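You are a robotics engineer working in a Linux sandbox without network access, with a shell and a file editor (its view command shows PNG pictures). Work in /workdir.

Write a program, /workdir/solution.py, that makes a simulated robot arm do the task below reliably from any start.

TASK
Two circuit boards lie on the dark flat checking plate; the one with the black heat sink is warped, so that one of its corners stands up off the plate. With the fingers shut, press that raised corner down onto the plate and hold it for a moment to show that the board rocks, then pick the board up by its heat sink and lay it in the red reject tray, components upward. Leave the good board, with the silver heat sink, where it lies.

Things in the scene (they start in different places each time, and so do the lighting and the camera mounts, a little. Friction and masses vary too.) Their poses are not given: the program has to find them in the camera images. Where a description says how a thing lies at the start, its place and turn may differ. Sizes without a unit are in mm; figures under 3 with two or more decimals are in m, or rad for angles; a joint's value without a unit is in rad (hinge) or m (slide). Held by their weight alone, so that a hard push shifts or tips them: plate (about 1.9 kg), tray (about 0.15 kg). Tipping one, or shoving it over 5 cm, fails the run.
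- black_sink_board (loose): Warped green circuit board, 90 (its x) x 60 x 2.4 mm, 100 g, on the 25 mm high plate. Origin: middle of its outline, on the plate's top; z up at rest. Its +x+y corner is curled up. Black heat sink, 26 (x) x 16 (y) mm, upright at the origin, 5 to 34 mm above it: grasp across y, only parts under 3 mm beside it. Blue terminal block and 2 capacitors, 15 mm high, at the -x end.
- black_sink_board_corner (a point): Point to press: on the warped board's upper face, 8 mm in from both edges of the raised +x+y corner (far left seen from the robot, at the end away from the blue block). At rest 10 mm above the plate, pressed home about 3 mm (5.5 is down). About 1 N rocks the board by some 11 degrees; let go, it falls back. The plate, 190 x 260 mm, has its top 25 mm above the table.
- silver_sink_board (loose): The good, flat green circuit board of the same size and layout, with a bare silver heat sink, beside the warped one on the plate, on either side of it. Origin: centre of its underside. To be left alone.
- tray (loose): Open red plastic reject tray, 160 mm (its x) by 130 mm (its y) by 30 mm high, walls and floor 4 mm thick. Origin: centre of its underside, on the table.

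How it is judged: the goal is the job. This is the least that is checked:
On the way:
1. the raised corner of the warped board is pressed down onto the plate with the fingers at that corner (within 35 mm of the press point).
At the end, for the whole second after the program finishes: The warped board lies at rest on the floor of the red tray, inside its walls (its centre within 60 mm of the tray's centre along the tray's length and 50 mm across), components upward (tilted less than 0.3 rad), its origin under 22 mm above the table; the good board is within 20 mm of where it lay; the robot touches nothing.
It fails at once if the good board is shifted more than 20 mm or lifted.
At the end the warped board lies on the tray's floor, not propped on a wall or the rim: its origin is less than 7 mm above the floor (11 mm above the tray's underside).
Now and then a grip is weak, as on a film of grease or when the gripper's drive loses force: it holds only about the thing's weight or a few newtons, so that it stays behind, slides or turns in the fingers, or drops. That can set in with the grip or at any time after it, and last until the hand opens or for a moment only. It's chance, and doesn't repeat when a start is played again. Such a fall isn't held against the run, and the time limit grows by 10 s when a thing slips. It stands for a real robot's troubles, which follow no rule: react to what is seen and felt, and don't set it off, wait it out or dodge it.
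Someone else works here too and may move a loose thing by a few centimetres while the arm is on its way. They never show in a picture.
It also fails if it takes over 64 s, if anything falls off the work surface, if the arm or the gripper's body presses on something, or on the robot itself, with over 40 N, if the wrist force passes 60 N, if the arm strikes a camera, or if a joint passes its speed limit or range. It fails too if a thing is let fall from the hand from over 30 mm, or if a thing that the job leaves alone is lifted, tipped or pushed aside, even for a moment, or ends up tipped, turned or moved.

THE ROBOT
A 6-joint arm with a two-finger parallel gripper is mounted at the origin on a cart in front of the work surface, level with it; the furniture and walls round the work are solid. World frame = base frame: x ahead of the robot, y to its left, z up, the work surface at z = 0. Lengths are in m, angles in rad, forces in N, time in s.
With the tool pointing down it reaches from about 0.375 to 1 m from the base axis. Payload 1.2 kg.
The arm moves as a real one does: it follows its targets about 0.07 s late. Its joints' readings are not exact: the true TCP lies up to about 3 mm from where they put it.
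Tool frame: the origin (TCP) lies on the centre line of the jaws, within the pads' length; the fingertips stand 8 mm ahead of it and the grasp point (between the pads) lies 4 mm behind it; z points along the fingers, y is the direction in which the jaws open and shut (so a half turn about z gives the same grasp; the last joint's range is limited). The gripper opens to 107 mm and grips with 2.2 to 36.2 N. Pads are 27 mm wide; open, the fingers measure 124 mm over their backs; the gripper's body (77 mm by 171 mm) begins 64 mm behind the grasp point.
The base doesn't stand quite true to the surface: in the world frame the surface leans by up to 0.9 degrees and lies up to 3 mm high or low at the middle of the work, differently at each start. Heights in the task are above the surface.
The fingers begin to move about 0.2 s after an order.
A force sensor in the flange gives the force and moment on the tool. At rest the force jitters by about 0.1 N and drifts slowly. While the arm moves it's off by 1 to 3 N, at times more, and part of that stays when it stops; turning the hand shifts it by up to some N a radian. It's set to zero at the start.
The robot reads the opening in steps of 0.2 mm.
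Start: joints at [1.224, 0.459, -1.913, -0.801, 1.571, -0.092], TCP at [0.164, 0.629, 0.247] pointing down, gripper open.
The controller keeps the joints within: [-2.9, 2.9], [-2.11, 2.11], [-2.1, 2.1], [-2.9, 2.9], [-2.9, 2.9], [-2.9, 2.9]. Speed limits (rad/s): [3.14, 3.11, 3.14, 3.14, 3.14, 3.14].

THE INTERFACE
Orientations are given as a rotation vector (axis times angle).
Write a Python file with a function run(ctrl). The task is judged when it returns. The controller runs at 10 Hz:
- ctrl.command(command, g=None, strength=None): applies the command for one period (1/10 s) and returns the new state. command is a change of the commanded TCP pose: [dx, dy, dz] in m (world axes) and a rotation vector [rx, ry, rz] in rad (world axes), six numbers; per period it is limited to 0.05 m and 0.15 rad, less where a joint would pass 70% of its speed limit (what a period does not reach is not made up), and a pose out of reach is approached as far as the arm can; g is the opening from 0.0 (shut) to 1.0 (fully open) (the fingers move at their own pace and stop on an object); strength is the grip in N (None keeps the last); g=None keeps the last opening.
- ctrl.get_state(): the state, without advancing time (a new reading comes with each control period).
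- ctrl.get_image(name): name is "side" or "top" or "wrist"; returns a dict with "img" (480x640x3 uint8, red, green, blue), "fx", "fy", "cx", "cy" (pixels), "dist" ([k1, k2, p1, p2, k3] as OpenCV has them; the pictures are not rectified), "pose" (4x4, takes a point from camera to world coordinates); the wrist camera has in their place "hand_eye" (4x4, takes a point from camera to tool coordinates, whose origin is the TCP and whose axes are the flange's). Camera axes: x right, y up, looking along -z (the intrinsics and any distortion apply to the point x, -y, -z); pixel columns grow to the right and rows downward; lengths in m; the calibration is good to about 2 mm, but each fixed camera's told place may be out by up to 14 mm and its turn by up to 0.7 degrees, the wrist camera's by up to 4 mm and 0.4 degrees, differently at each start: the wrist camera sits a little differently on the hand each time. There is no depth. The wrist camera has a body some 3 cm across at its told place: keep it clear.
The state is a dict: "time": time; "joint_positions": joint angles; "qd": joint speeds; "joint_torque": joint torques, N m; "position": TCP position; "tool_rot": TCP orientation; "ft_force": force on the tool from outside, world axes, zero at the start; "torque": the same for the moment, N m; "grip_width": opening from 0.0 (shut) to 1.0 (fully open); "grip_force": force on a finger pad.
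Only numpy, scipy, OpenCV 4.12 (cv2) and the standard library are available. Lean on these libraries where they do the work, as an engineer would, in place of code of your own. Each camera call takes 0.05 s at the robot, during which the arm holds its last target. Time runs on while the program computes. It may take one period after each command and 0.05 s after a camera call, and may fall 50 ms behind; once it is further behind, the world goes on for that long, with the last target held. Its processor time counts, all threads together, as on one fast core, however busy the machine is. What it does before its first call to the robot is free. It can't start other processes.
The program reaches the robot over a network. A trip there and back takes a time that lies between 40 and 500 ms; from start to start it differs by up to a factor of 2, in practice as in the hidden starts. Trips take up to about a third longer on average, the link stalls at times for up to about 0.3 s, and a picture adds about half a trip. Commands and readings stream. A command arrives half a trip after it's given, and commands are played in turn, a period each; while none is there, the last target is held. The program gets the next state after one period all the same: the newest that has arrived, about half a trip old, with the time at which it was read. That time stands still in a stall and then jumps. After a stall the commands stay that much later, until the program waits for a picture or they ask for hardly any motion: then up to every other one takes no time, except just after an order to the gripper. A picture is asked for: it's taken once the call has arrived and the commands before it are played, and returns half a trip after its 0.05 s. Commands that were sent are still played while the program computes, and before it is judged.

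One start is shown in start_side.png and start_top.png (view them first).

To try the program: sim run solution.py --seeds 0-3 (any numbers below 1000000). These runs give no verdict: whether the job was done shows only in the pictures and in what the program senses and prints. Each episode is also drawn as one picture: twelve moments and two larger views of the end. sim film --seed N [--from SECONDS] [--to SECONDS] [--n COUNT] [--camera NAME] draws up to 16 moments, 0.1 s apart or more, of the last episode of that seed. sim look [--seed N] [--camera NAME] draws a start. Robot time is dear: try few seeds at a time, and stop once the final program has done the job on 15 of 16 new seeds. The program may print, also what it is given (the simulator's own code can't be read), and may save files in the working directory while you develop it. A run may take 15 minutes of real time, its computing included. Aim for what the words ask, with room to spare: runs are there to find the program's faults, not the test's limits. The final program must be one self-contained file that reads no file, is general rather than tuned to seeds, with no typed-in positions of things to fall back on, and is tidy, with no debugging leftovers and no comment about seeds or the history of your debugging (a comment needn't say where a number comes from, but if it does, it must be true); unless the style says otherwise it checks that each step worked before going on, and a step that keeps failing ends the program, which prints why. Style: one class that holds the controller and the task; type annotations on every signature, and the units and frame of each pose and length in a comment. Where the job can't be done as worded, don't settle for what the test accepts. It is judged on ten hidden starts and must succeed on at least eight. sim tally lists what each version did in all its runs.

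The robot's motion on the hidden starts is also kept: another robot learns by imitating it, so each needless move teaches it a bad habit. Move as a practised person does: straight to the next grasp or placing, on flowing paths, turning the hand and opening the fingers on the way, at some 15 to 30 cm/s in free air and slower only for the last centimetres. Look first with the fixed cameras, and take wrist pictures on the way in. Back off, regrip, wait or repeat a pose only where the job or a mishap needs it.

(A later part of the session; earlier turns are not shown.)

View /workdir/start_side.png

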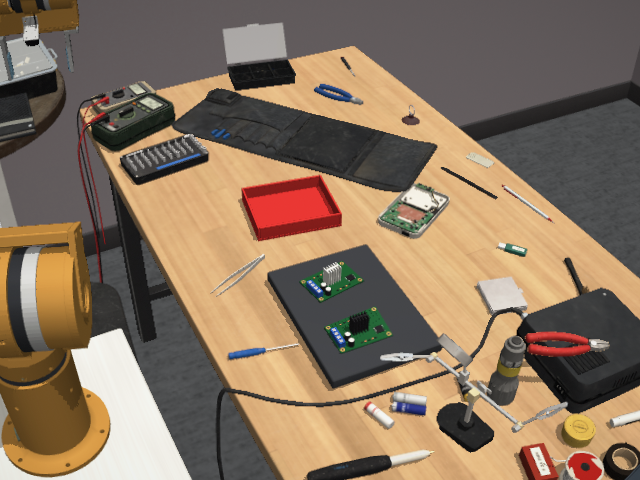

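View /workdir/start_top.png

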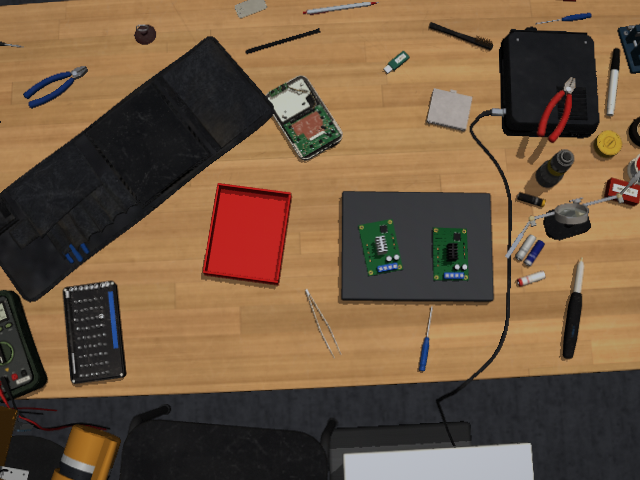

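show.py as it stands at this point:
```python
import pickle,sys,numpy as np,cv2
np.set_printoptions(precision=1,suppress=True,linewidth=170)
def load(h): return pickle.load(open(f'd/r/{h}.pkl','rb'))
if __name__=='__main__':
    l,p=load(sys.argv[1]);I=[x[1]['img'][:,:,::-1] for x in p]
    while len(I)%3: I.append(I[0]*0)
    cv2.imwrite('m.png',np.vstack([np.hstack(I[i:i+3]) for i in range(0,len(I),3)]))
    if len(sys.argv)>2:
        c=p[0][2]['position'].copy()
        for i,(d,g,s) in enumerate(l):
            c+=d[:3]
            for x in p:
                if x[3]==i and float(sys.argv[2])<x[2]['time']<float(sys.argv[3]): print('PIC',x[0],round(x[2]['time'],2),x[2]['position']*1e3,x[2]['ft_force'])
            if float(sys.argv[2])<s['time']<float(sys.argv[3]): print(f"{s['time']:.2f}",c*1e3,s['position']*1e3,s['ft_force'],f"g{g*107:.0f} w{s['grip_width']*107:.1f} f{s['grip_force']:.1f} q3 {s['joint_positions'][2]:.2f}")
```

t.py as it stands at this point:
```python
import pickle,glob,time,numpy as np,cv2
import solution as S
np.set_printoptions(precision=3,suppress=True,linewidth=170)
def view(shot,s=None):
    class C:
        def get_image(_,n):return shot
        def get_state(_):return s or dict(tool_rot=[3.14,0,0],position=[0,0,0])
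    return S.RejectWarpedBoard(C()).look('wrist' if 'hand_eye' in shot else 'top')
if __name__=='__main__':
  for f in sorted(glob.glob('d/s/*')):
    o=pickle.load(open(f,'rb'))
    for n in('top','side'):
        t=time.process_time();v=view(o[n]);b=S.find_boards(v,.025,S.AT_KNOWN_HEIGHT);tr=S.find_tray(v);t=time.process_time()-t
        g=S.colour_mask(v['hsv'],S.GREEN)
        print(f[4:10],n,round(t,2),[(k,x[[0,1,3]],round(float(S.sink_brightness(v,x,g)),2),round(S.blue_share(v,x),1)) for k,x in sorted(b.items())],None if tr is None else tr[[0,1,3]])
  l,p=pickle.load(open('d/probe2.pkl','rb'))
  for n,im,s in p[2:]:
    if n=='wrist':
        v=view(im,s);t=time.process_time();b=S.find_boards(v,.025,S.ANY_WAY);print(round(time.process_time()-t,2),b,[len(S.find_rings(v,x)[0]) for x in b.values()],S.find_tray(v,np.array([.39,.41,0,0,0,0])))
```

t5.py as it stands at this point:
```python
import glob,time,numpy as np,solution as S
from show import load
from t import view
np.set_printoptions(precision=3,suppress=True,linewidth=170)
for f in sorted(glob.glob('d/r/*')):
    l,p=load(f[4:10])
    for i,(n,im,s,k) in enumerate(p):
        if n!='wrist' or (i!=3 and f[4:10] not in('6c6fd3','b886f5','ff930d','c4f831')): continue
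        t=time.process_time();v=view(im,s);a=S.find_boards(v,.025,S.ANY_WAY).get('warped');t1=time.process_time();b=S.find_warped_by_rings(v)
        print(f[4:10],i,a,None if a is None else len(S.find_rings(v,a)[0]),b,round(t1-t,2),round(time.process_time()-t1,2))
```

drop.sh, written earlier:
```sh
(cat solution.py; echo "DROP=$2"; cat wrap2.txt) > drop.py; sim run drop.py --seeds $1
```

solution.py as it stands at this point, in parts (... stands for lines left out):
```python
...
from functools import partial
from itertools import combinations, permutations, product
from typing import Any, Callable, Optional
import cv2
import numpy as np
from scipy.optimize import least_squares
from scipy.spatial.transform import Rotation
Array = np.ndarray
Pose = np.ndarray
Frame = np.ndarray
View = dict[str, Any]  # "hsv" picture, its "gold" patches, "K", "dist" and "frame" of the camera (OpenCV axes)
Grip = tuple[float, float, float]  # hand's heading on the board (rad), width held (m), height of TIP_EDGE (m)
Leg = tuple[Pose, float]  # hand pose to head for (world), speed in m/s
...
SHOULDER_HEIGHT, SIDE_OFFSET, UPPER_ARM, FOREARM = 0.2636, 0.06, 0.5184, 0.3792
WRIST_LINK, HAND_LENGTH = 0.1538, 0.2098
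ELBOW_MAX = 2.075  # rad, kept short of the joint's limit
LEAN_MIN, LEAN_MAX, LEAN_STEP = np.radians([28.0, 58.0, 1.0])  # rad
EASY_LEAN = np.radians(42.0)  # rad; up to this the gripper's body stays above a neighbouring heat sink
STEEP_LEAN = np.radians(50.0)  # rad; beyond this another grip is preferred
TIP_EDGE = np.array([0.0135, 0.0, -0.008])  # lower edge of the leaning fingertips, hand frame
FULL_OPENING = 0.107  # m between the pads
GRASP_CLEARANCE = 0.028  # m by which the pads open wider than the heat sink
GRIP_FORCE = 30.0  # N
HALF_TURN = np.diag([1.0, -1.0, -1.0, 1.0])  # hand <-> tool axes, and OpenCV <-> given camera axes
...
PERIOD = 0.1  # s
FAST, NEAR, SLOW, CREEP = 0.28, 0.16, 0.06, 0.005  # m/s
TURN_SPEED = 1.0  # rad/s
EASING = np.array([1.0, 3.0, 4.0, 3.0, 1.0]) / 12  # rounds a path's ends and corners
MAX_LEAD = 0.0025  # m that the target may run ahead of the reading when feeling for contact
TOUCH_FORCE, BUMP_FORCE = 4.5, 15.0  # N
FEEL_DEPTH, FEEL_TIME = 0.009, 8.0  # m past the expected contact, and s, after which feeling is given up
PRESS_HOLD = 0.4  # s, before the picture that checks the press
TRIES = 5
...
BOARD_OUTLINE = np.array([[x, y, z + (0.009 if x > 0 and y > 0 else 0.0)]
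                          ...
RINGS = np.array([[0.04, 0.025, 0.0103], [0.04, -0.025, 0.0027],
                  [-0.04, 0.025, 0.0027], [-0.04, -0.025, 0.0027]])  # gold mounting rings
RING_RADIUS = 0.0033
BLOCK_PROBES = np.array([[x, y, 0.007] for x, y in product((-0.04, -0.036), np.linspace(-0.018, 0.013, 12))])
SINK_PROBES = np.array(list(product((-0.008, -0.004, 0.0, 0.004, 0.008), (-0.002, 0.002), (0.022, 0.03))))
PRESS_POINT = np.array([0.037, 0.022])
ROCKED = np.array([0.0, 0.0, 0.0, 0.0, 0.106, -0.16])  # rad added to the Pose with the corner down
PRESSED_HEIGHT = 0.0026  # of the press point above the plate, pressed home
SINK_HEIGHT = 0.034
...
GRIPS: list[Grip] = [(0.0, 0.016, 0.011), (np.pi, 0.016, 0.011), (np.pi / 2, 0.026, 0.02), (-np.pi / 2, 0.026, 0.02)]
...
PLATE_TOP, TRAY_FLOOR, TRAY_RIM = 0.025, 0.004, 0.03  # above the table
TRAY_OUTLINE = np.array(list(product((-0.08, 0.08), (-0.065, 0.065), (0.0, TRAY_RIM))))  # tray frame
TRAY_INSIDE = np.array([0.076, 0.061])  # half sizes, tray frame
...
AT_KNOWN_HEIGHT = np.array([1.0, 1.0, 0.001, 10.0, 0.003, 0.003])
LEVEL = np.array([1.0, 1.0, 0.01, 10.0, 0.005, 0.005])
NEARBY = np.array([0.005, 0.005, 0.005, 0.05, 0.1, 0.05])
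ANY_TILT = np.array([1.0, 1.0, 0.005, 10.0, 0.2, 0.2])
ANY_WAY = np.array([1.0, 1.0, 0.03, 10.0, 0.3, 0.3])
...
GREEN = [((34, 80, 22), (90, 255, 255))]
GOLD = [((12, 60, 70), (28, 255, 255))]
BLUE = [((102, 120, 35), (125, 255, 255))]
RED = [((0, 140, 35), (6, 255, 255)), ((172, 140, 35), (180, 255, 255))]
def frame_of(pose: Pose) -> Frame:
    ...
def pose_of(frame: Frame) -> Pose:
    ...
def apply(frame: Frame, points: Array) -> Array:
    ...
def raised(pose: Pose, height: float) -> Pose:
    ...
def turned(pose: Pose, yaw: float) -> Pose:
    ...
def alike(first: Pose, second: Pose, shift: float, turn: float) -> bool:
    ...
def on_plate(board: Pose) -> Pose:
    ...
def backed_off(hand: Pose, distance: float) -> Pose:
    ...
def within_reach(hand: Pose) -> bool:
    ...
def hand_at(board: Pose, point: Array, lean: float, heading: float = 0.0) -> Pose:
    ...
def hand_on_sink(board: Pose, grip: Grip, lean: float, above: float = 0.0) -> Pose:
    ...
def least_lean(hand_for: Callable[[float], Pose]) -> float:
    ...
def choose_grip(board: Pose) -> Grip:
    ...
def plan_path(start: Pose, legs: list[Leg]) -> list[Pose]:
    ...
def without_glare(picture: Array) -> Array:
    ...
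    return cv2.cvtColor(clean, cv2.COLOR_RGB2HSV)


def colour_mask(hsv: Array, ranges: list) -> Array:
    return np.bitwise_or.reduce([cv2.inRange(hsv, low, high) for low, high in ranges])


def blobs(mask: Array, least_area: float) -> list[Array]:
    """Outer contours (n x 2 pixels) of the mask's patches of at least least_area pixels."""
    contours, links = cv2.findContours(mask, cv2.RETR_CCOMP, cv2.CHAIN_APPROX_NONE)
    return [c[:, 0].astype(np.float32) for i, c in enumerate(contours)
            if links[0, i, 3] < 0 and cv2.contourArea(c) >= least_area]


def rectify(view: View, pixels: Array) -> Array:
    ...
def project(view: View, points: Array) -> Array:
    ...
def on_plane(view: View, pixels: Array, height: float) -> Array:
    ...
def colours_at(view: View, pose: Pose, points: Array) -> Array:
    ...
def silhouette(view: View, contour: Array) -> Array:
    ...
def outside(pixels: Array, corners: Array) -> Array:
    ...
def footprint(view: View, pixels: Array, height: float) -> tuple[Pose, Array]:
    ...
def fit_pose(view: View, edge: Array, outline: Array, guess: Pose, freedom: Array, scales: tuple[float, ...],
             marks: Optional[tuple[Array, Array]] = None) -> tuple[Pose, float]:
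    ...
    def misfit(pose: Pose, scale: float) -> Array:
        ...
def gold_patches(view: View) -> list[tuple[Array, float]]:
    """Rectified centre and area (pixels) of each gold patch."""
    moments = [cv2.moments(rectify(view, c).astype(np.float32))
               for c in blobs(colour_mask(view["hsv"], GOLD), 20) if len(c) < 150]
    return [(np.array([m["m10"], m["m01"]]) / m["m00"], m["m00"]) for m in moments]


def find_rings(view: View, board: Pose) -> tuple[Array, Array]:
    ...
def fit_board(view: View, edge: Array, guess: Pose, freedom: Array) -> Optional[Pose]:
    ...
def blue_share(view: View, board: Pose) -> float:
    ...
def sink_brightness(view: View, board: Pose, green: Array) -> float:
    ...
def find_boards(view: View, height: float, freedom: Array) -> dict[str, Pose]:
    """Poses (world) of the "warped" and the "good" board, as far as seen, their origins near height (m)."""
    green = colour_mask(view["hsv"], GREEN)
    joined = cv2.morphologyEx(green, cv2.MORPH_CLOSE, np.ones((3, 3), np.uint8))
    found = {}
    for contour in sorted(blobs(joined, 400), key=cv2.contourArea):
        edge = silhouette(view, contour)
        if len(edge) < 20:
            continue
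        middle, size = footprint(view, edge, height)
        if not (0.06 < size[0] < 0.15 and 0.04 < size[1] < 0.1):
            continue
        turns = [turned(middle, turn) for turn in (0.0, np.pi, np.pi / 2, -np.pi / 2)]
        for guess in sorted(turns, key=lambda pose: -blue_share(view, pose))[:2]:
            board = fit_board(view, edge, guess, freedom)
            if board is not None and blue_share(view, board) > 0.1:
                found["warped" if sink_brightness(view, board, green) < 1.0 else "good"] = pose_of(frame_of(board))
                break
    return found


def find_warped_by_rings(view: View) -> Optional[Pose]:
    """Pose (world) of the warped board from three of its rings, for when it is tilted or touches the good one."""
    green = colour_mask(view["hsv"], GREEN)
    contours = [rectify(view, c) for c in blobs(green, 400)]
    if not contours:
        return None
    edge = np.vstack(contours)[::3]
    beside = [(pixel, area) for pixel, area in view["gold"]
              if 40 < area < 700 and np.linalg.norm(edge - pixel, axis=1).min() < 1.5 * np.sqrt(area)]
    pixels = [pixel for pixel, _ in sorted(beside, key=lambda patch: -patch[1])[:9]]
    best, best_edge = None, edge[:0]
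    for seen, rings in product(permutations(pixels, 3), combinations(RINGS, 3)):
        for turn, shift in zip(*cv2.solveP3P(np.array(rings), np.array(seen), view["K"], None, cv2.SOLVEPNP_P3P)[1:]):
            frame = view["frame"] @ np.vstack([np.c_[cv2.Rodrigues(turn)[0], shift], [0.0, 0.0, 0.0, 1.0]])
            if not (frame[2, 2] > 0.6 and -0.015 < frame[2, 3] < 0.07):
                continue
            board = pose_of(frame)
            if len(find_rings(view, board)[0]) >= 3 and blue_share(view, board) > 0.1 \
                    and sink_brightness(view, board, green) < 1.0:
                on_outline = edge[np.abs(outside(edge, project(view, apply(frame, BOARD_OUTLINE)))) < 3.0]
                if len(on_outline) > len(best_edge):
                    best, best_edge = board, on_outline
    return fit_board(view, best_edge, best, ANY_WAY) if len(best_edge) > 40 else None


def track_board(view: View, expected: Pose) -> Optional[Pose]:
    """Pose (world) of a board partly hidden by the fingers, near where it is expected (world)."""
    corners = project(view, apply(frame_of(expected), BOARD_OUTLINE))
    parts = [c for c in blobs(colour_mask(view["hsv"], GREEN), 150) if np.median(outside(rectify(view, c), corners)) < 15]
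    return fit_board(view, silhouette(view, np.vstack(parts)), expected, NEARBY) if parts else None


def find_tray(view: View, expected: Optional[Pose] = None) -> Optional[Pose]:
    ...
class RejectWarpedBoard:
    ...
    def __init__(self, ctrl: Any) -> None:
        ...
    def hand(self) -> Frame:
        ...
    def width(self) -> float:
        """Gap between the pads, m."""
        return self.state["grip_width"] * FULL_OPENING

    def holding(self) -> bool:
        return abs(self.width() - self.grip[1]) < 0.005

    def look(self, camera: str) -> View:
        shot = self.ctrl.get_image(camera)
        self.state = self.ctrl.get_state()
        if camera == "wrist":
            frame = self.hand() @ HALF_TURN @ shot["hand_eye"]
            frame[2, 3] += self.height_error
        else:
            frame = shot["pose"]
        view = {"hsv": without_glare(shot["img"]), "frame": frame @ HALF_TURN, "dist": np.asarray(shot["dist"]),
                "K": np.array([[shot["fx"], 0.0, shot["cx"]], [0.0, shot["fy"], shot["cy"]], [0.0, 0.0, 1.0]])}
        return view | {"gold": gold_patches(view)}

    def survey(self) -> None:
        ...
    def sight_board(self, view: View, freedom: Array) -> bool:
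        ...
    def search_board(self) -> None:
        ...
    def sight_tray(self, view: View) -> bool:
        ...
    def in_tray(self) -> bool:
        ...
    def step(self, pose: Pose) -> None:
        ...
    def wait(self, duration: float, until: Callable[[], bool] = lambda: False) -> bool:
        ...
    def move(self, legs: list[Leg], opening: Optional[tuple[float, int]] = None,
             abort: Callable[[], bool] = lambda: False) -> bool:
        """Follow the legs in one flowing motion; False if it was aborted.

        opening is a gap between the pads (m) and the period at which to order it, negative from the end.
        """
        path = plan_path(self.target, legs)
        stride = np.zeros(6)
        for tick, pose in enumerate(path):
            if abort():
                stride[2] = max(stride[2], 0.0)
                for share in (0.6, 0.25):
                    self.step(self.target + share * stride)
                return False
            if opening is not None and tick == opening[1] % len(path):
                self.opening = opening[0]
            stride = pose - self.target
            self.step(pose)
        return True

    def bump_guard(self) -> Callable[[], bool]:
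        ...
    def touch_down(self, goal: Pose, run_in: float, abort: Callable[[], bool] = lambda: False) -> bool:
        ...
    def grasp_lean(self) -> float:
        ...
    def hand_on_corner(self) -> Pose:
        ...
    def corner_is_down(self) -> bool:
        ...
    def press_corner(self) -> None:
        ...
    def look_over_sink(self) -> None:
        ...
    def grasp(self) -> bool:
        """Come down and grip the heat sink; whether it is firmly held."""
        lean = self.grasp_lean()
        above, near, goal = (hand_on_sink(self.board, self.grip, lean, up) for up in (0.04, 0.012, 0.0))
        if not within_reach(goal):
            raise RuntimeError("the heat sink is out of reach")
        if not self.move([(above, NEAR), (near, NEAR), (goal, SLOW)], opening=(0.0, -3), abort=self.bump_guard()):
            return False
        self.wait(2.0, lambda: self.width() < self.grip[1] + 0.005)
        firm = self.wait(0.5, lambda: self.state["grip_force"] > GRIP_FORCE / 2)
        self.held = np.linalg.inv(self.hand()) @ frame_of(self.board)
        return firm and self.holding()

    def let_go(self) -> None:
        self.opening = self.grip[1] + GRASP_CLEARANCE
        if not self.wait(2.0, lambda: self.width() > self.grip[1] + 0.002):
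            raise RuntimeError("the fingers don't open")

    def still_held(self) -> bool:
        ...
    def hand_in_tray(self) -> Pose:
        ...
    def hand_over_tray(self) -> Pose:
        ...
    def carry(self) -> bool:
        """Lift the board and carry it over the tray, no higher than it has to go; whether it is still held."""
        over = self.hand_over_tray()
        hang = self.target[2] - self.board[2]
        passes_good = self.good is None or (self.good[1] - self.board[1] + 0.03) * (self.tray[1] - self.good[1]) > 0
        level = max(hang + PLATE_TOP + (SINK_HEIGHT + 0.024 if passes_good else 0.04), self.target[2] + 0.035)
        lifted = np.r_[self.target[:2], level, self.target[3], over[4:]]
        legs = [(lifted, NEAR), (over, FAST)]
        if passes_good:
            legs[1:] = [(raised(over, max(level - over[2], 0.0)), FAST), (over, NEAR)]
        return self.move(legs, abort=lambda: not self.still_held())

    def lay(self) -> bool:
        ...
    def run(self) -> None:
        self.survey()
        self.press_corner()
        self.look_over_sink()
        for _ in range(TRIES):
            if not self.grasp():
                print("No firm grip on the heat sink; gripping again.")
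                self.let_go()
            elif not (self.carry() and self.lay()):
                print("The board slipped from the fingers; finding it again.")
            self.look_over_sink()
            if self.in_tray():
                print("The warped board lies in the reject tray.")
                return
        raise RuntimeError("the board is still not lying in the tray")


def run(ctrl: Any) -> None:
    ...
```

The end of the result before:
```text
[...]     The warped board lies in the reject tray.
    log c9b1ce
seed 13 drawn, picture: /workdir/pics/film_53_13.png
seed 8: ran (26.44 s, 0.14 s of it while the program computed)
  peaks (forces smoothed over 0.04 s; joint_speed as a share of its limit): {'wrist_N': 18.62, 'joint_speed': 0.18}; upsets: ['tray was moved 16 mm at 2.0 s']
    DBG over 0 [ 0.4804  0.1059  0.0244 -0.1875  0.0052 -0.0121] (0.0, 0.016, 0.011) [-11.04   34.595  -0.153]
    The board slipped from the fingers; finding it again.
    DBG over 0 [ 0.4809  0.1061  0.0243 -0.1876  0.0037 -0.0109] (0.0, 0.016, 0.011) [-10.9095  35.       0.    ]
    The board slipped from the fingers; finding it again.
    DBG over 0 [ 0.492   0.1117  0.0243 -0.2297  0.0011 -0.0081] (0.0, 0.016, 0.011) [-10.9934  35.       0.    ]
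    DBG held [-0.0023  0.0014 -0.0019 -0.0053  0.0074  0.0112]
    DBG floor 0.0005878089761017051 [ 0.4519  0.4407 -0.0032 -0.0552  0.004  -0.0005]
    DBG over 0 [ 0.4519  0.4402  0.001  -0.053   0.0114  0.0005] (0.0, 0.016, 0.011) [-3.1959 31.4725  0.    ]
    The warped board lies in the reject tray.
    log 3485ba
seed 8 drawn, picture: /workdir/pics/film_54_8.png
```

```bash
cd /workdir; python show.py 51e8ca 8.2 11.5; echo; python show.py 3485ba 9.8 13; python - <<'E'
import cv2,numpy as np,solution as S
from show import load
from t import view
I=[]
for h,ix in [('b886f5',(7,10,13)),('51e8ca',(5,6,7))]:
    l,p=load(h);print([x[0] for x in p]);r=[]
    for i in ix:
        o=p[i][1]['img'][:,:,::-1].copy();v=view(p[i][1],p[i][2])
        for c,a in v['gold']: cv2.circle(o,tuple(int(x) for x in c),14,(255,0,255),1)
        r.append(o)
    I.append(np.hstack(r))
cv2.imwrite('m.png',np.vstack(I))
E
```

View /workdir/m.png

```text
8.26 [507.6  83.5  89.7] [508.4  83.7 106.1] [ 0.4 -3.4 -1.6] g44 w44.1 f0.0 q3 -1.88
8.36 [507.5  83.6  76.9] [508.5  83.7 103. ] [ 1.6 -3.2 -1.5] g44 w44.1 f0.0 q3 -1.88
8.45 [507.5  83.7  65.4] [508.4  83.9  96.1] [ 0.6 -2.6 -1.4] g44 w44.1 f0.0 q3 -1.89
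8.54 [507.5  83.8  57.4] [507.9  84.1  85.4] [-0.5 -2.4 -0.7] g44 w44.1 f0.0 q3 -1.89
8.66 [507.5  83.8  52.9] [507.1  84.1  70. ] [ 0.8 -2.6 -1.6] g0 w44.1 f0.0 q3 -1.90
8.76 [507.5  83.8  51. ] [506.8  84.1  59.8] [ 0.1 -3.7 -1.1] g0 w44.1 f0.0 q3 -1.90
8.87 [507.5  83.9  50.6] [507.   84.1  53.8] [ 0.9 -2.7 -2.3] g0 w44.1 f0.0 q3 -1.90
8.96 [507.5  83.9  50.6] [507.4  84.1  51.9] [ 0.8 -2.4 -1.5] g0 w42.4 f0.0 q3 -1.90
9.06 [507.5  83.9  50.6] [507.8  84.2  51.5] [ 0.4 -2.2 -1.4] g0 w26.2 f0.0 q3 -1.90
9.17 [507.5  83.9  50.6] [507.9  84.1  51.5] [ 0.1 -2.2 -0.3] g0 w15.8 f30.0 q3 -1.90
9.27 [507.5  83.9  51.9] [507.9  84.1  51.5] [ 0.  -2.4  0. ] g0 w15.8 f30.0 q3 -1.90
9.36 [507.5  83.9  57. ] [507.9  84.1  51.5] [ 0.1 -2.8 -1.4] g0 w16.0 f6.1 q3 -1.90
9.45 [507.3  84.8  66.8] [507.8  84.1  51.5] [-0.  -2.6 -1.8] g0 w16.0 f4.0 q3 -1.90
9.55 [506.   89.8  78.1] [506.6  83.9  53.6] [ 0.2 -1.7 -2.3] g0 w16.0 f4.0 q3 -1.90
9.66 [502.3 102.6  86.1] [506.3  84.1  61.8] [ 0.  -3.1 -1.7] g0 w16.0 f4.0 q3 -1.90
9.77 [495.7 123.3  89.2] [506.5  87.7  74.8] [ 0.9 -3.4 -1.8] g0 w10.2 f0.0 q3 -1.90
9.86 [491.7 135.7  91.1] [504.9  96.8  84.6] [ 1.1 -2.2 -0.9] g0 w1.5 f0.0 q3 -1.90
9.95 [490.1 140.9  91.9] [500.9 112.9  90.2] [ 1.3 -4.1 -0.1] g0 w0.4 f0.0 q3 -1.90
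10.02 [490.5 139.8  92.2] [496.3 125.8  91.7] [ 0.7 -0.9 -1.6] g0 w0.4 f0.0 q3 -1.90
10.17 [492.  135.1  93.4] [490.6 140.8  92.7] [ 0.3 -2.8 -2.2] g0 w0.4 f0.0 q3 -1.91
10.26 [495.  125.7  95.7] [490.1 141.8  92.7] [-0.2 -2.5 -2.6] g0 w0.4 f0.0 q3 -1.91
10.37 [498.8 112.8  98.9] [490.5 138.3  92.9] [-0.5 -2.7 -1.9] g0 w0.4 f0.0 q3 -1.91
10.45 [502.3  99.7 102.1] [492.3 132.6  94.2] [ 0.4 -1.5 -1.4] g44 w0.4 f0.0 q3 -1.90
10.56 [504.6  90.1 104.4] [496.4 120.7  97.3] [-0.  -2.6 -0.2] g44 w0.4 f0.0 q3 -1.90
10.65 [505.7  85.3 105.6] [500.2 108.3 100.6] [-0.5 -2.1 -0.1] g44 w0.4 f0.0 q3 -1.89
10.75 [505.9  84.1 105.9] [503.5  95.9 103.7] [-0.7 -3.2 -1.5] g44 w0.4 f0.0 q3 -1.89
PIC wrist 11.07 [506.   84.1 106.6] [ 0.7 -1.8 -1.7]
11.18 [506.2  84.3 104.7] [506.   84.2 106.6] [ 1.  -1.9 -1.5] g44 w43.9 f0.0 q3 -1.88
11.25 [507.   85.   99.8] [506.   84.2 106.6] [ 0.6 -1.8 -1.6] g44 w43.9 f0.0 q3 -1.88
11.37 [508.   86.   89.9] [506.2  84.5 106.3] [ 1.  -2.7 -1.9] g44 w44.1 f0.0 q3 -1.88
11.37 [508.8  86.8  77.2] [506.2  84.5 106.3] [ 1.  -2.7 -1.9] g44 w44.1 f0.0 q3 -1.88
11.37 [509.1  87.2  65.7] [506.2  84.5 106.3] [ 1.  -2.7 -1.9] g44 w44.1 f0.0 q3 -1.88

9.87 [478.9 106.5  49.6] [478.8 106.7  51.1] [0.3 7.5 2.6] g0 w43.1 f0.0 q3 -2.07
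9.97 [478.9 106.5  49.6] [479.  106.7  50.4] [0.7 7.4 2.5] g0 w27.9 f0.0 q3 -2.07
10.05 [478.9 106.5  49.6] [479.1 106.7  50.3] [-0.1  7.2  2.6] g0 w15.8 f30.0 q3 -2.07
10.15 [478.9 106.5  50.9] [479.1 106.7  50.3] [0.4 7.1 2.5] g0 w15.8 f30.0 q3 -2.07
10.25 [478.9 106.5  56.1] [479.1 106.6  50.3] [0.1 7.2 2.7] g0 w16.0 f7.6 q3 -2.07
10.37 [478.9 106.5  66.4] [479.1 106.6  50.3] [0.5 7.3 2.6] g0 w16.0 f4.6 q3 -2.07
10.47 [479.  106.9  80.4] [479.1 106.6  50.3] [0.5 7.3 2.4] g0 w16.0 f4.6 q3 -2.07
10.57 [479.8 109.9  93.7] [478.2 106.8  51.7] [-0.2  8.   1.6] g0 w16.0 f4.6 q3 -2.07
10.67 [481.9 118.9 102.9] [477.4 106.8  58.2] [0.6 8.7 1.7] g0 w16.0 f4.6 q3 -2.07
10.77 [485.2 134.9 107.2] [477.9 106.8  70.5] [0.6 6.8 0.1] g0 w15.3 f4.4 q3 -2.07
10.87 [488.7 156.2 108.2] [479.4 107.7  85.8] [0.7 6.8 0.7] g0 w2.1 f0.0 q3 -2.06
10.96 [490.7 168.9 108.8] [481.2 111.5  98.2] [-0.5  6.9  3.1] g0 w0.4 f0.0 q3 -2.05
11.02 [491.6 174.3 109.1] [482.6 116.5 103.7] [1.3 9.1 3.2] g0 w0.4 f0.0 q3 -2.05
11.02 [491.5 173.  109.1] [482.6 116.5 103.7] [1.3 9.1 3.2] g0 w0.4 f0.0 q3 -2.05
11.27 [490.8 168.1 109.1] [489.1 155.5 109.5] [1.5 9.9 3.1] g0 w0.4 f0.0 q3 -2.01
11.30 [489.3 158.3 109.1] [489.7 161.  109.5] [1.3 8.  3. ] g0 w0.4 f0.0 q3 -2.00
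11.47 [486.9 144.9 109.1] [490.5 171.9 109. ] [0.5 6.6 1.2] g0 w0.4 f0.0 q3 -1.99
11.54 [484.  130.9 108.7] [491.4 173.9 109.4] [1.1 6.7 1.7] g44 w0.4 f0.0 q3 -1.99
11.65 [481.1 118.9 107.8] [491.6 172.8 109.3] [1.1 7.  1.4] g44 w0.4 f0.0 q3 -1.99
11.77 [479.  110.9 106.6] [490.3 165.4 108.9] [0.3 7.7 2.7] g44 w0.4 f0.0 q3 -1.99
11.87 [478.  107.2 105.6] [488.5 154.1 109. ] [0.7 7.4 2.3] g44 w0.4 f0.0 q3 -2.00
11.93 [477.8 106.3 105.3] [486.8 144.9 109.2] [1.9 6.9 2. ] g44 w0.4 f0.0 q3 -2.01
PIC wrist 12.56 [478.  106.4 106.2] [0.8 7.2 2.9]
12.64 [477.9 106.4 104.1] [478.  106.4 106.2] [1.  7.1 2.9] g44 w43.9 f0.0 q3 -2.05
12.74 [478.3 106.6  99. ] [477.9 106.4 106. ] [1.4 7.1 2.6] g44 w44.1 f0.0 q3 -2.05
12.84 [478.9 106.8  89. ] [477.9 106.4 105.9] [1.1 7.1 2.7] g44 w44.1 f0.0 q3 -2.05
12.93 [479.3 106.9  76.2] [478.1 106.4 105.5] [1.1 7.5 2.6] g44 w44.1 f0.0 q3 -2.05
['top', 'wrist', 'wrist', 'wrist', 'wrist', 'side', 'top', 'wrist', 'side', 'top', 'wrist', 'side', 'top', 'wrist', 'side', 'top', 'wrist', 'side', 'top']
['top', 'wrist', 'wrist', 'wrist', 'wrist', 'wrist', 'wrist', 'wrist', 'wrist', 'wrist']
```

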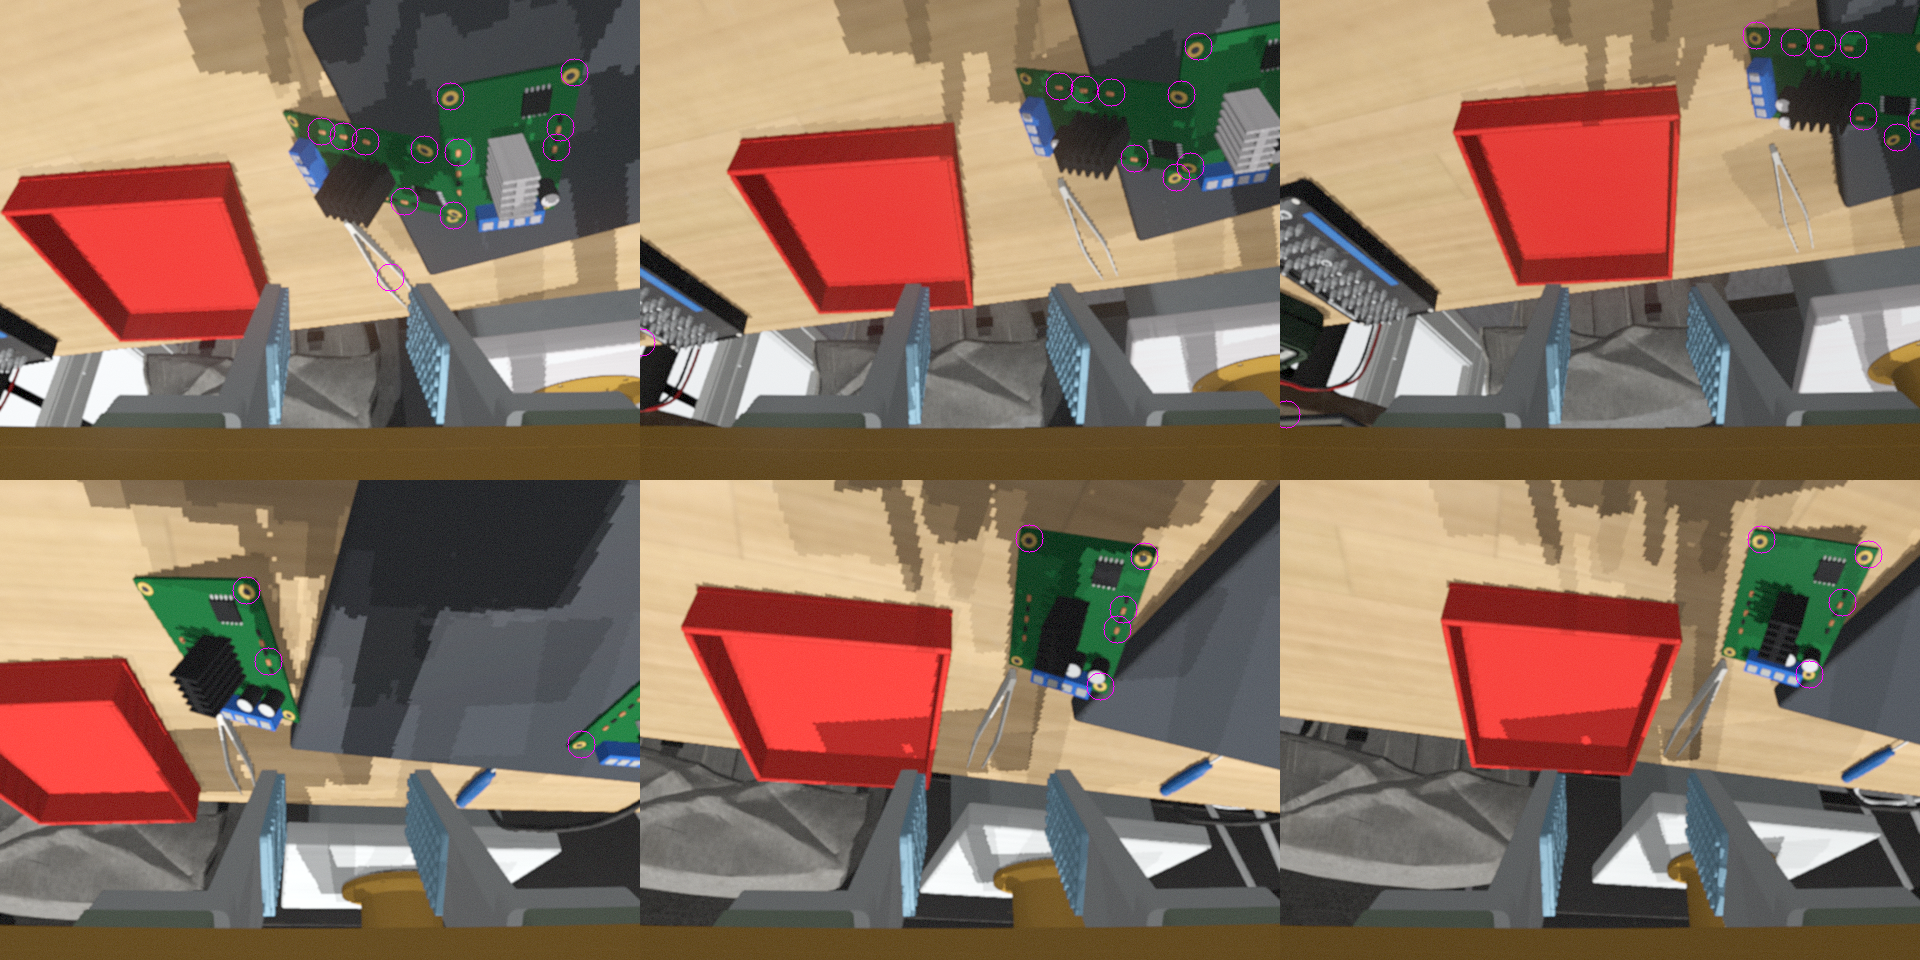

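```bash
cd /workdir; python - <<'E'
s=open('solution.py').read()
def rep(a,b):
    global s
    assert a in s,a
    s=s.replace(a,b)
def between(a,b,new):
    global s
    i=s.index(a);j=s.index(b,i);s=s[:i]+new+s[j:]
between('''    """Rectified centre and area''','''    return [(np.array([m["m10"]''','''    """Rectified centre and area (pixels) of each gold patch within something green."""
    within = np.zeros(view["hsv"].shape[:2], np.uint8)
    for contour in blobs(green_mask(view), 400):
        cv2.fillConvexPoly(within, cv2.convexHull(contour).astype(np.int32), 255)
    gold = colour_mask(view["hsv"], GOLD) & cv2.erode(within, None)
    moments = [cv2.moments(rectify(view, c).astype(np.float32)) for c in blobs(gold, 20)]
''')
rep('''def blobs(''','''def green_mask(view: View) -> Array:
    return cv2.morphologyEx(colour_mask(view["hsv"], GREEN), cv2.MORPH_CLOSE, np.ones((3, 3), np.uint8))


def blobs(''')
rep('''    green = colour_mask(view["hsv"], GREEN)
    joined = cv2.morphologyEx(green, cv2.MORPH_CLOSE, np.ones((3, 3), np.uint8))
''','''    green = green_mask(view)
''')
rep("blobs(joined, 400)","blobs(green, 400)")
rep('green = colour_mask(view["hsv"], GREEN)','green = green_mask(view)')
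rep('blobs(colour_mask(view["hsv"], GREEN), 150)','blobs(green_mask(view), 150)')
between("    beside = [(pixel","    best, best_edge",'''    pixels = [pixel for pixel, area in sorted(view["gold"], key=lambda patch: -patch[1]) if area < 700][:9]
''')
rep('''                stride[2] = max(stride[2], 0.0)
''','''                stride[2] = 0.0
''')
between("        self.wait(2.0, lambda: self.width() < self.grip[1] + 0.005)","    def let_go",'''        self.squeeze()
        self.held = np.linalg.inv(self.hand()) @ frame_of(self.board)
        return self.holding()

    def squeeze(self) -> None:
        """Close the fingers and wait for the grip to build."""
        self.opening = 0.0
        self.wait(2.0, lambda: self.width() < self.grip[1] + 0.005)
        self.wait(0.4, self.firm)

''')
rep("whether it is firmly held.","whether it is between the pads.")
rep('''    def look(self''','''    def firm(self) -> bool:
        return self.state["grip_force"] > GRIP_FORCE / 2

    def look(self''')
rep('''        return self.move(legs, abort=lambda: not self.still_held())
''','''        gripped = self.target

        def weak_at_lift_off() -> bool:
            return not self.firm() and self.target[2] < gripped[2] + 0.017

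        for _ in range(TRIES):
            if self.move(legs, abort=lambda: not self.still_held() or weak_at_lift_off()):
                return True
            if not self.holding():
                return False
            print("The grip is weak; gripping again.")
            self.move([(gripped, SLOW)])
            self.let_go()
            self.wait(0.5, lambda: self.width() > self.grip[1] + 0.01)
            self.squeeze()
        raise RuntimeError("the grip stays weak")
''')
rep("No firm grip on the heat sink; gripping again.","The fingers missed the heat sink; looking again.")
open('solution.py','w').write(s)
E
cat > t5.py <<'E'
import glob,time,numpy as np,solution as S
from show import load
from t import view
np.set_printoptions(precision=3,suppress=True,linewidth=170)
from collections import Counter
C=Counter()
for f in sorted(glob.glob('d/r/*')):
    l,p=load(f[4:10])
    for i,(n,im,s,k) in enumerate(p):
        if n!='wrist': continue
        t=time.process_time();v=view(im,s);a=S.find_boards(v,.025,S.ANY_WAY).get('warped');t1=time.process_time()
        if i in(1,3,len(p)-1): C[(min(i,4),None if a is None else len(S.find_rings(v,a)[0]))]+=1
        if i>3 and f[4:10] in('b886f5','51e8ca'):
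          b=S.find_warped_by_rings(v)
          print(f[4:10],i,a,None if a is None else len(S.find_rings(v,a)[0]),b,round(t1-t,2),round(time.process_time()-t1,2))
print(sorted(C.items(),key=str))
E
OMP_NUM_THREADS=1 python t5.py
```

```text
51e8ca 4 [ 0.509  0.088  0.027  0.073 -0.004  0.009] 3 [ 0.509  0.088  0.027  0.072 -0.003  0.012] 0.06 1.07
51e8ca 5 [ 0.47   0.194  0.011  0.26   0.086 -0.425] 3 [ 0.47   0.194  0.011  0.26   0.089 -0.425] 0.04 0.12
51e8ca 6 [ 0.469  0.196  0.011  0.257  0.097 -0.429] 3 [ 0.469  0.195  0.011  0.257  0.096 -0.427] 0.04 0.29
51e8ca 7 [ 0.469  0.196  0.011  0.254  0.096 -0.425] 4 [ 0.469  0.195  0.011  0.254  0.097 -0.424] 0.03 0.23
51e8ca 8 None None None 0.08 0.95
51e8ca 9 [ 0.36   0.309  0.005  0.129 -0.001  0.018] 3 [ 0.36   0.309  0.005  0.13  -0.     0.017] 0.04 0.18
b886f5 4 None None None 0.02 1.74
b886f5 7 None None None 0.14 1.46
b886f5 10 None None [ 0.469  0.19   0.026 -1.416 -0.597 -0.011] 0.13 1.19
b886f5 13 None None None 0.01 0.5
b886f5 16 None None None 0.04 0.01
[((1, 2), 2), ((1, 3), 15), ((3, 3), 17), ((4, 0), 1), ((4, 1), 1), ((4, 2), 2), ((4, 3), 12)]
```

```bash
cd /workdir; sed -i 's/if area < 700\]\[:9\]/if area < 700][:7]/' solution.py
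cat > t6.py <<'E'
import glob,numpy as np,solution as S
from show import load
from t import view
for f in sorted(glob.glob('d/r/*')):
    l,p=load(f[4:10]);o=f[4:10]
    for i in(1,len(p)-1):
        n,im,s,k=p[i]
        if n!='wrist':continue
        v=view(im,s);b=S.find_boards(v,.025 if i==1 else .004,S.ANY_WAY).get('warped');r=[]
        if b is None: continue
        for ring in S.RINGS[:3]:
            c,*rim=S.project(v,S.apply(S.frame_of(b),ring+S.RING_RADIUS*np.eye(3,k=-1)));due=np.pi*abs(np.linalg.det(rim-c))
            r+=[[round(float(a/due),2) for q,a in v['gold'] if np.linalg.norm(q-c)<10]]
        o+=f' {r} sink {S.sink_brightness(v,b,S.green_mask(v)):.2f} blue {S.blue_share(v,b):.2f}'
    print(o)
E
python t6.py
python - <<'E'
w=open('/workdir/wrap.txt').read()
w=w.replace("            s = ctrl.command(","""            k = sum(1 for x in log if x[2]['grip_force'] > 25 and x[2]['grip_width'] > .1)
            if k >= 1 and g > 0: inj.append(1)
            if k >= 1 and not inj: strength = 2.2
            s = ctrl.command(""").replace("log, pics = [], []","log, pics, inj = [], [], []")
open('/workdir/wrap3.txt','w').write(w)
E
cat solution.py wrap3.txt > weak.py; (sim run weak.py --seeds 18; sh drop.sh 4 11; sh drop.sh 19 10 ) | grep -v -E 'DBG (press|zerr|tray)|printed|1 run'
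```

```text
3485ba [[0.99], [1.02], [0.91]] sink 0.36 blue 0.33 [[0.94], [0.95], [0.77]] sink 0.56 blue 0.29
3a5188 [[0.97], [1.01], [0.82]] sink 0.34 blue 0.46 [[0.95], [0.96], [0.74]] sink 0.47 blue 0.42
51e8ca [[0.93], [0.99], [0.8]] sink 0.26 blue 0.42 [[0.94], [0.89], [0.7]] sink 0.48 blue 0.33
698fef [[0.96], [0.98], [0.93]] sink 0.48 blue 0.46 [[1.05], [1.08], []] sink 0.82 blue 0.21
6c6fd3 [[0.93], [0.95], [0.75]] sink 0.32 blue 0.38 [[0.88], [0.89], [0.79]] sink 0.43 blue 0.33
72e55c [[0.97], [1.02], [0.94]] sink 0.45 blue 0.42 [[0.98], [0.98], [0.81]] sink 0.29 blue 0.38
94e49f [[0.97], [0.98], [0.96]] sink 0.31 blue 0.75 [[0.98], [0.97], [0.58]] sink 0.59 blue 0.71
959fc7 [[0.95], [1.01], [0.89]] sink 0.53 blue 0.46 [[1.08], [1.16], [0.69]] sink 0.70 blue 0.33
ac2e9a [[0.97], [1.03], [0.86]] sink 0.37 blue 0.42 [[1.06], [1.04], [0.8]] sink 0.54 blue 0.25
af08e9 [[0.92], [0.99], [0.82]] sink 0.44 blue 0.42 [[0.46], [], []] sink 0.66 blue 0.38
b886f5 [[0.97], [0.98], [0.82]] sink 0.56 blue 0.42
c28f68 [[0.98], [1.0], [0.89]] sink 0.34 blue 0.42 [[0.97], [0.99], [0.82]] sink 0.49 blue 0.46
c4f831 [[1.01], [1.05], [0.97]] sink 0.36 blue 0.50 [[1.0], [0.99], [0.79]] sink 0.36 blue 0.71
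c9b1ce [[0.94], [0.98], []] sink 0.39 blue 0.17 [[0.97], [0.97], [0.82]] sink 0.66 blue 0.38
cb23a1 [[0.94], [0.98], []] sink 0.39 blue 0.17 [[1.02], [1.02], [0.92]] sink 0.62 blue 0.25
e63adc [[0.94], [0.97], [0.76]] sink 0.43 blue 0.38 [[0.91], [0.9], [0.71]] sink 0.39 blue 0.71
ff930d [[1.0], [1.01], [0.9]] sink 0.47 blue 0.42 [[], [], [0.94]] sink 0.44 blue 0.38
seed 18: ran (20.42 s, 0.1 s of it while the program computed)
  peaks (forces smoothed over 0.04 s; joint_speed as a share of its limit): {'wrist_N': 16.38, 'joint_speed': 0.15}; upsets: ['tray was moved 35 mm at 1.8 s']
    DBG over 0 [ 0.5729  0.0565  0.0277 -0.2494 -0.0131  0.0025] (0.0, 0.016, 0.011) [-14.4288  27.4992   0.0792]
    The grip is weak; gripping again.
    DBG held [-0.0015 -0.0007 -0.0014 -0.0069  0.005   0.0115]
    DBG floor 0.00033280082058752963 [ 0.491   0.4329  0.0005  0.0276 -0.0107 -0.0014]
    DBG over 0 [ 0.4916  0.4332  0.0048  0.027  -0.0087  0.0068] (0.0, 0.016, 0.011) [ 1.5524 28.      0.    ]
    The warped board lies in the reject tray.
    log 78aab5
seed 18 drawn, picture: /workdir/pics/film_55_18.png
seed 4: ran (28.76 s, 1.27 s of it while the program computed)
  peaks (forces smoothed over 0.04 s; joint_speed as a share of its limit): {'wrist_N': 21.57, 'joint_speed': 0.26}
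    DBG over 0 [ 0.4861  0.0022  0.0276 -0.3058  0.0075 -0.004 ] (0.0, 0.016, 0.011) [-17.5591  37.5955   0.0539]
    The board slipped from the fingers; finding it again.
    DBG over 1 [ 0.4848  0.1423  0.025  -0.2511  0.      0.    ] (0.0, 0.016, 0.011) [-14.3877  37.       0.    ]
    DBG over 2 [ 0.4848  0.1423  0.025  -0.2511  0.      0.    ] (0.0, 0.016, 0.011) [-14.3877  37.       0.    ]
    DBG over 0 [ 0.4739  0.1931  0.0297 -1.234  -0.6569 -0.0105] (0.0, 0.016, 0.011) [-14.3877  37.       0.    ]
    DBG over 0 [ 0.4751  0.192   0.0301 -1.2393 -0.6541 -0.0147] (1.5707963267948966, 0.026, 0.02) [ -5.8918  28.8937 -44.2242]
    DBG held [-0.0016  0.0005 -0.0007  0.0068  0.0051  0.0083]
    DBG floor 0.001431457283040366 [ 0.3973  0.3493 -0.0001 -0.1587  0.0094 -0.005 ]
    DBG over 0 [ 0.3964  0.3493  0.0047 -1.7456 -0.0071  0.0144] (1.5707963267948966, 0.026, 0.02) [-9.1024 37.374  -0.    ]
    The warped board lies in the reject tray.
    log b886f5
seed 4 drawn, picture: /workdir/pics/film_56_4.png
seed 19: ran (29.94 s, 0.17 s of it while the program computed)
  peaks (forces smoothed over 0.04 s; joint_speed as a share of its limit): {'wrist_N': 19.96, 'joint_speed': 0.22}
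    DBG over 0 [ 0.5281  0.0637  0.0237 -0.8066 -0.0059  0.0078] (0.0, 0.016, 0.011) [-46.2685  34.8501   0.4126]
    The grip is weak; gripping again.
    The board slipped from the fingers; finding it again.
    DBG over 0 [ 0.5019  0.2422 -0.0013 -0.4199 -0.0076  0.0056] (0.0, 0.016, 0.011) [-25.3688  35.6625   0.    ]
    DBG held [-0.0023  0.0019 -0.0004  0.0042  0.0173  0.002 ]
    DBG floor 0.00021176511904900594 [ 0.3671  0.3646 -0.0022  0.0122 -0.0104  0.0054]
    DBG over 0 [ 0.3799  0.3772  0.0021  0.0044 -0.0032  0.0091] (0.0, 0.016, 0.011) [ 0.7006 36.     -0.    ]
    The warped board lies in the reject tray.
    log 7bedb0
seed 19 drawn, picture: /workdir/pics/film_57_19.png
```

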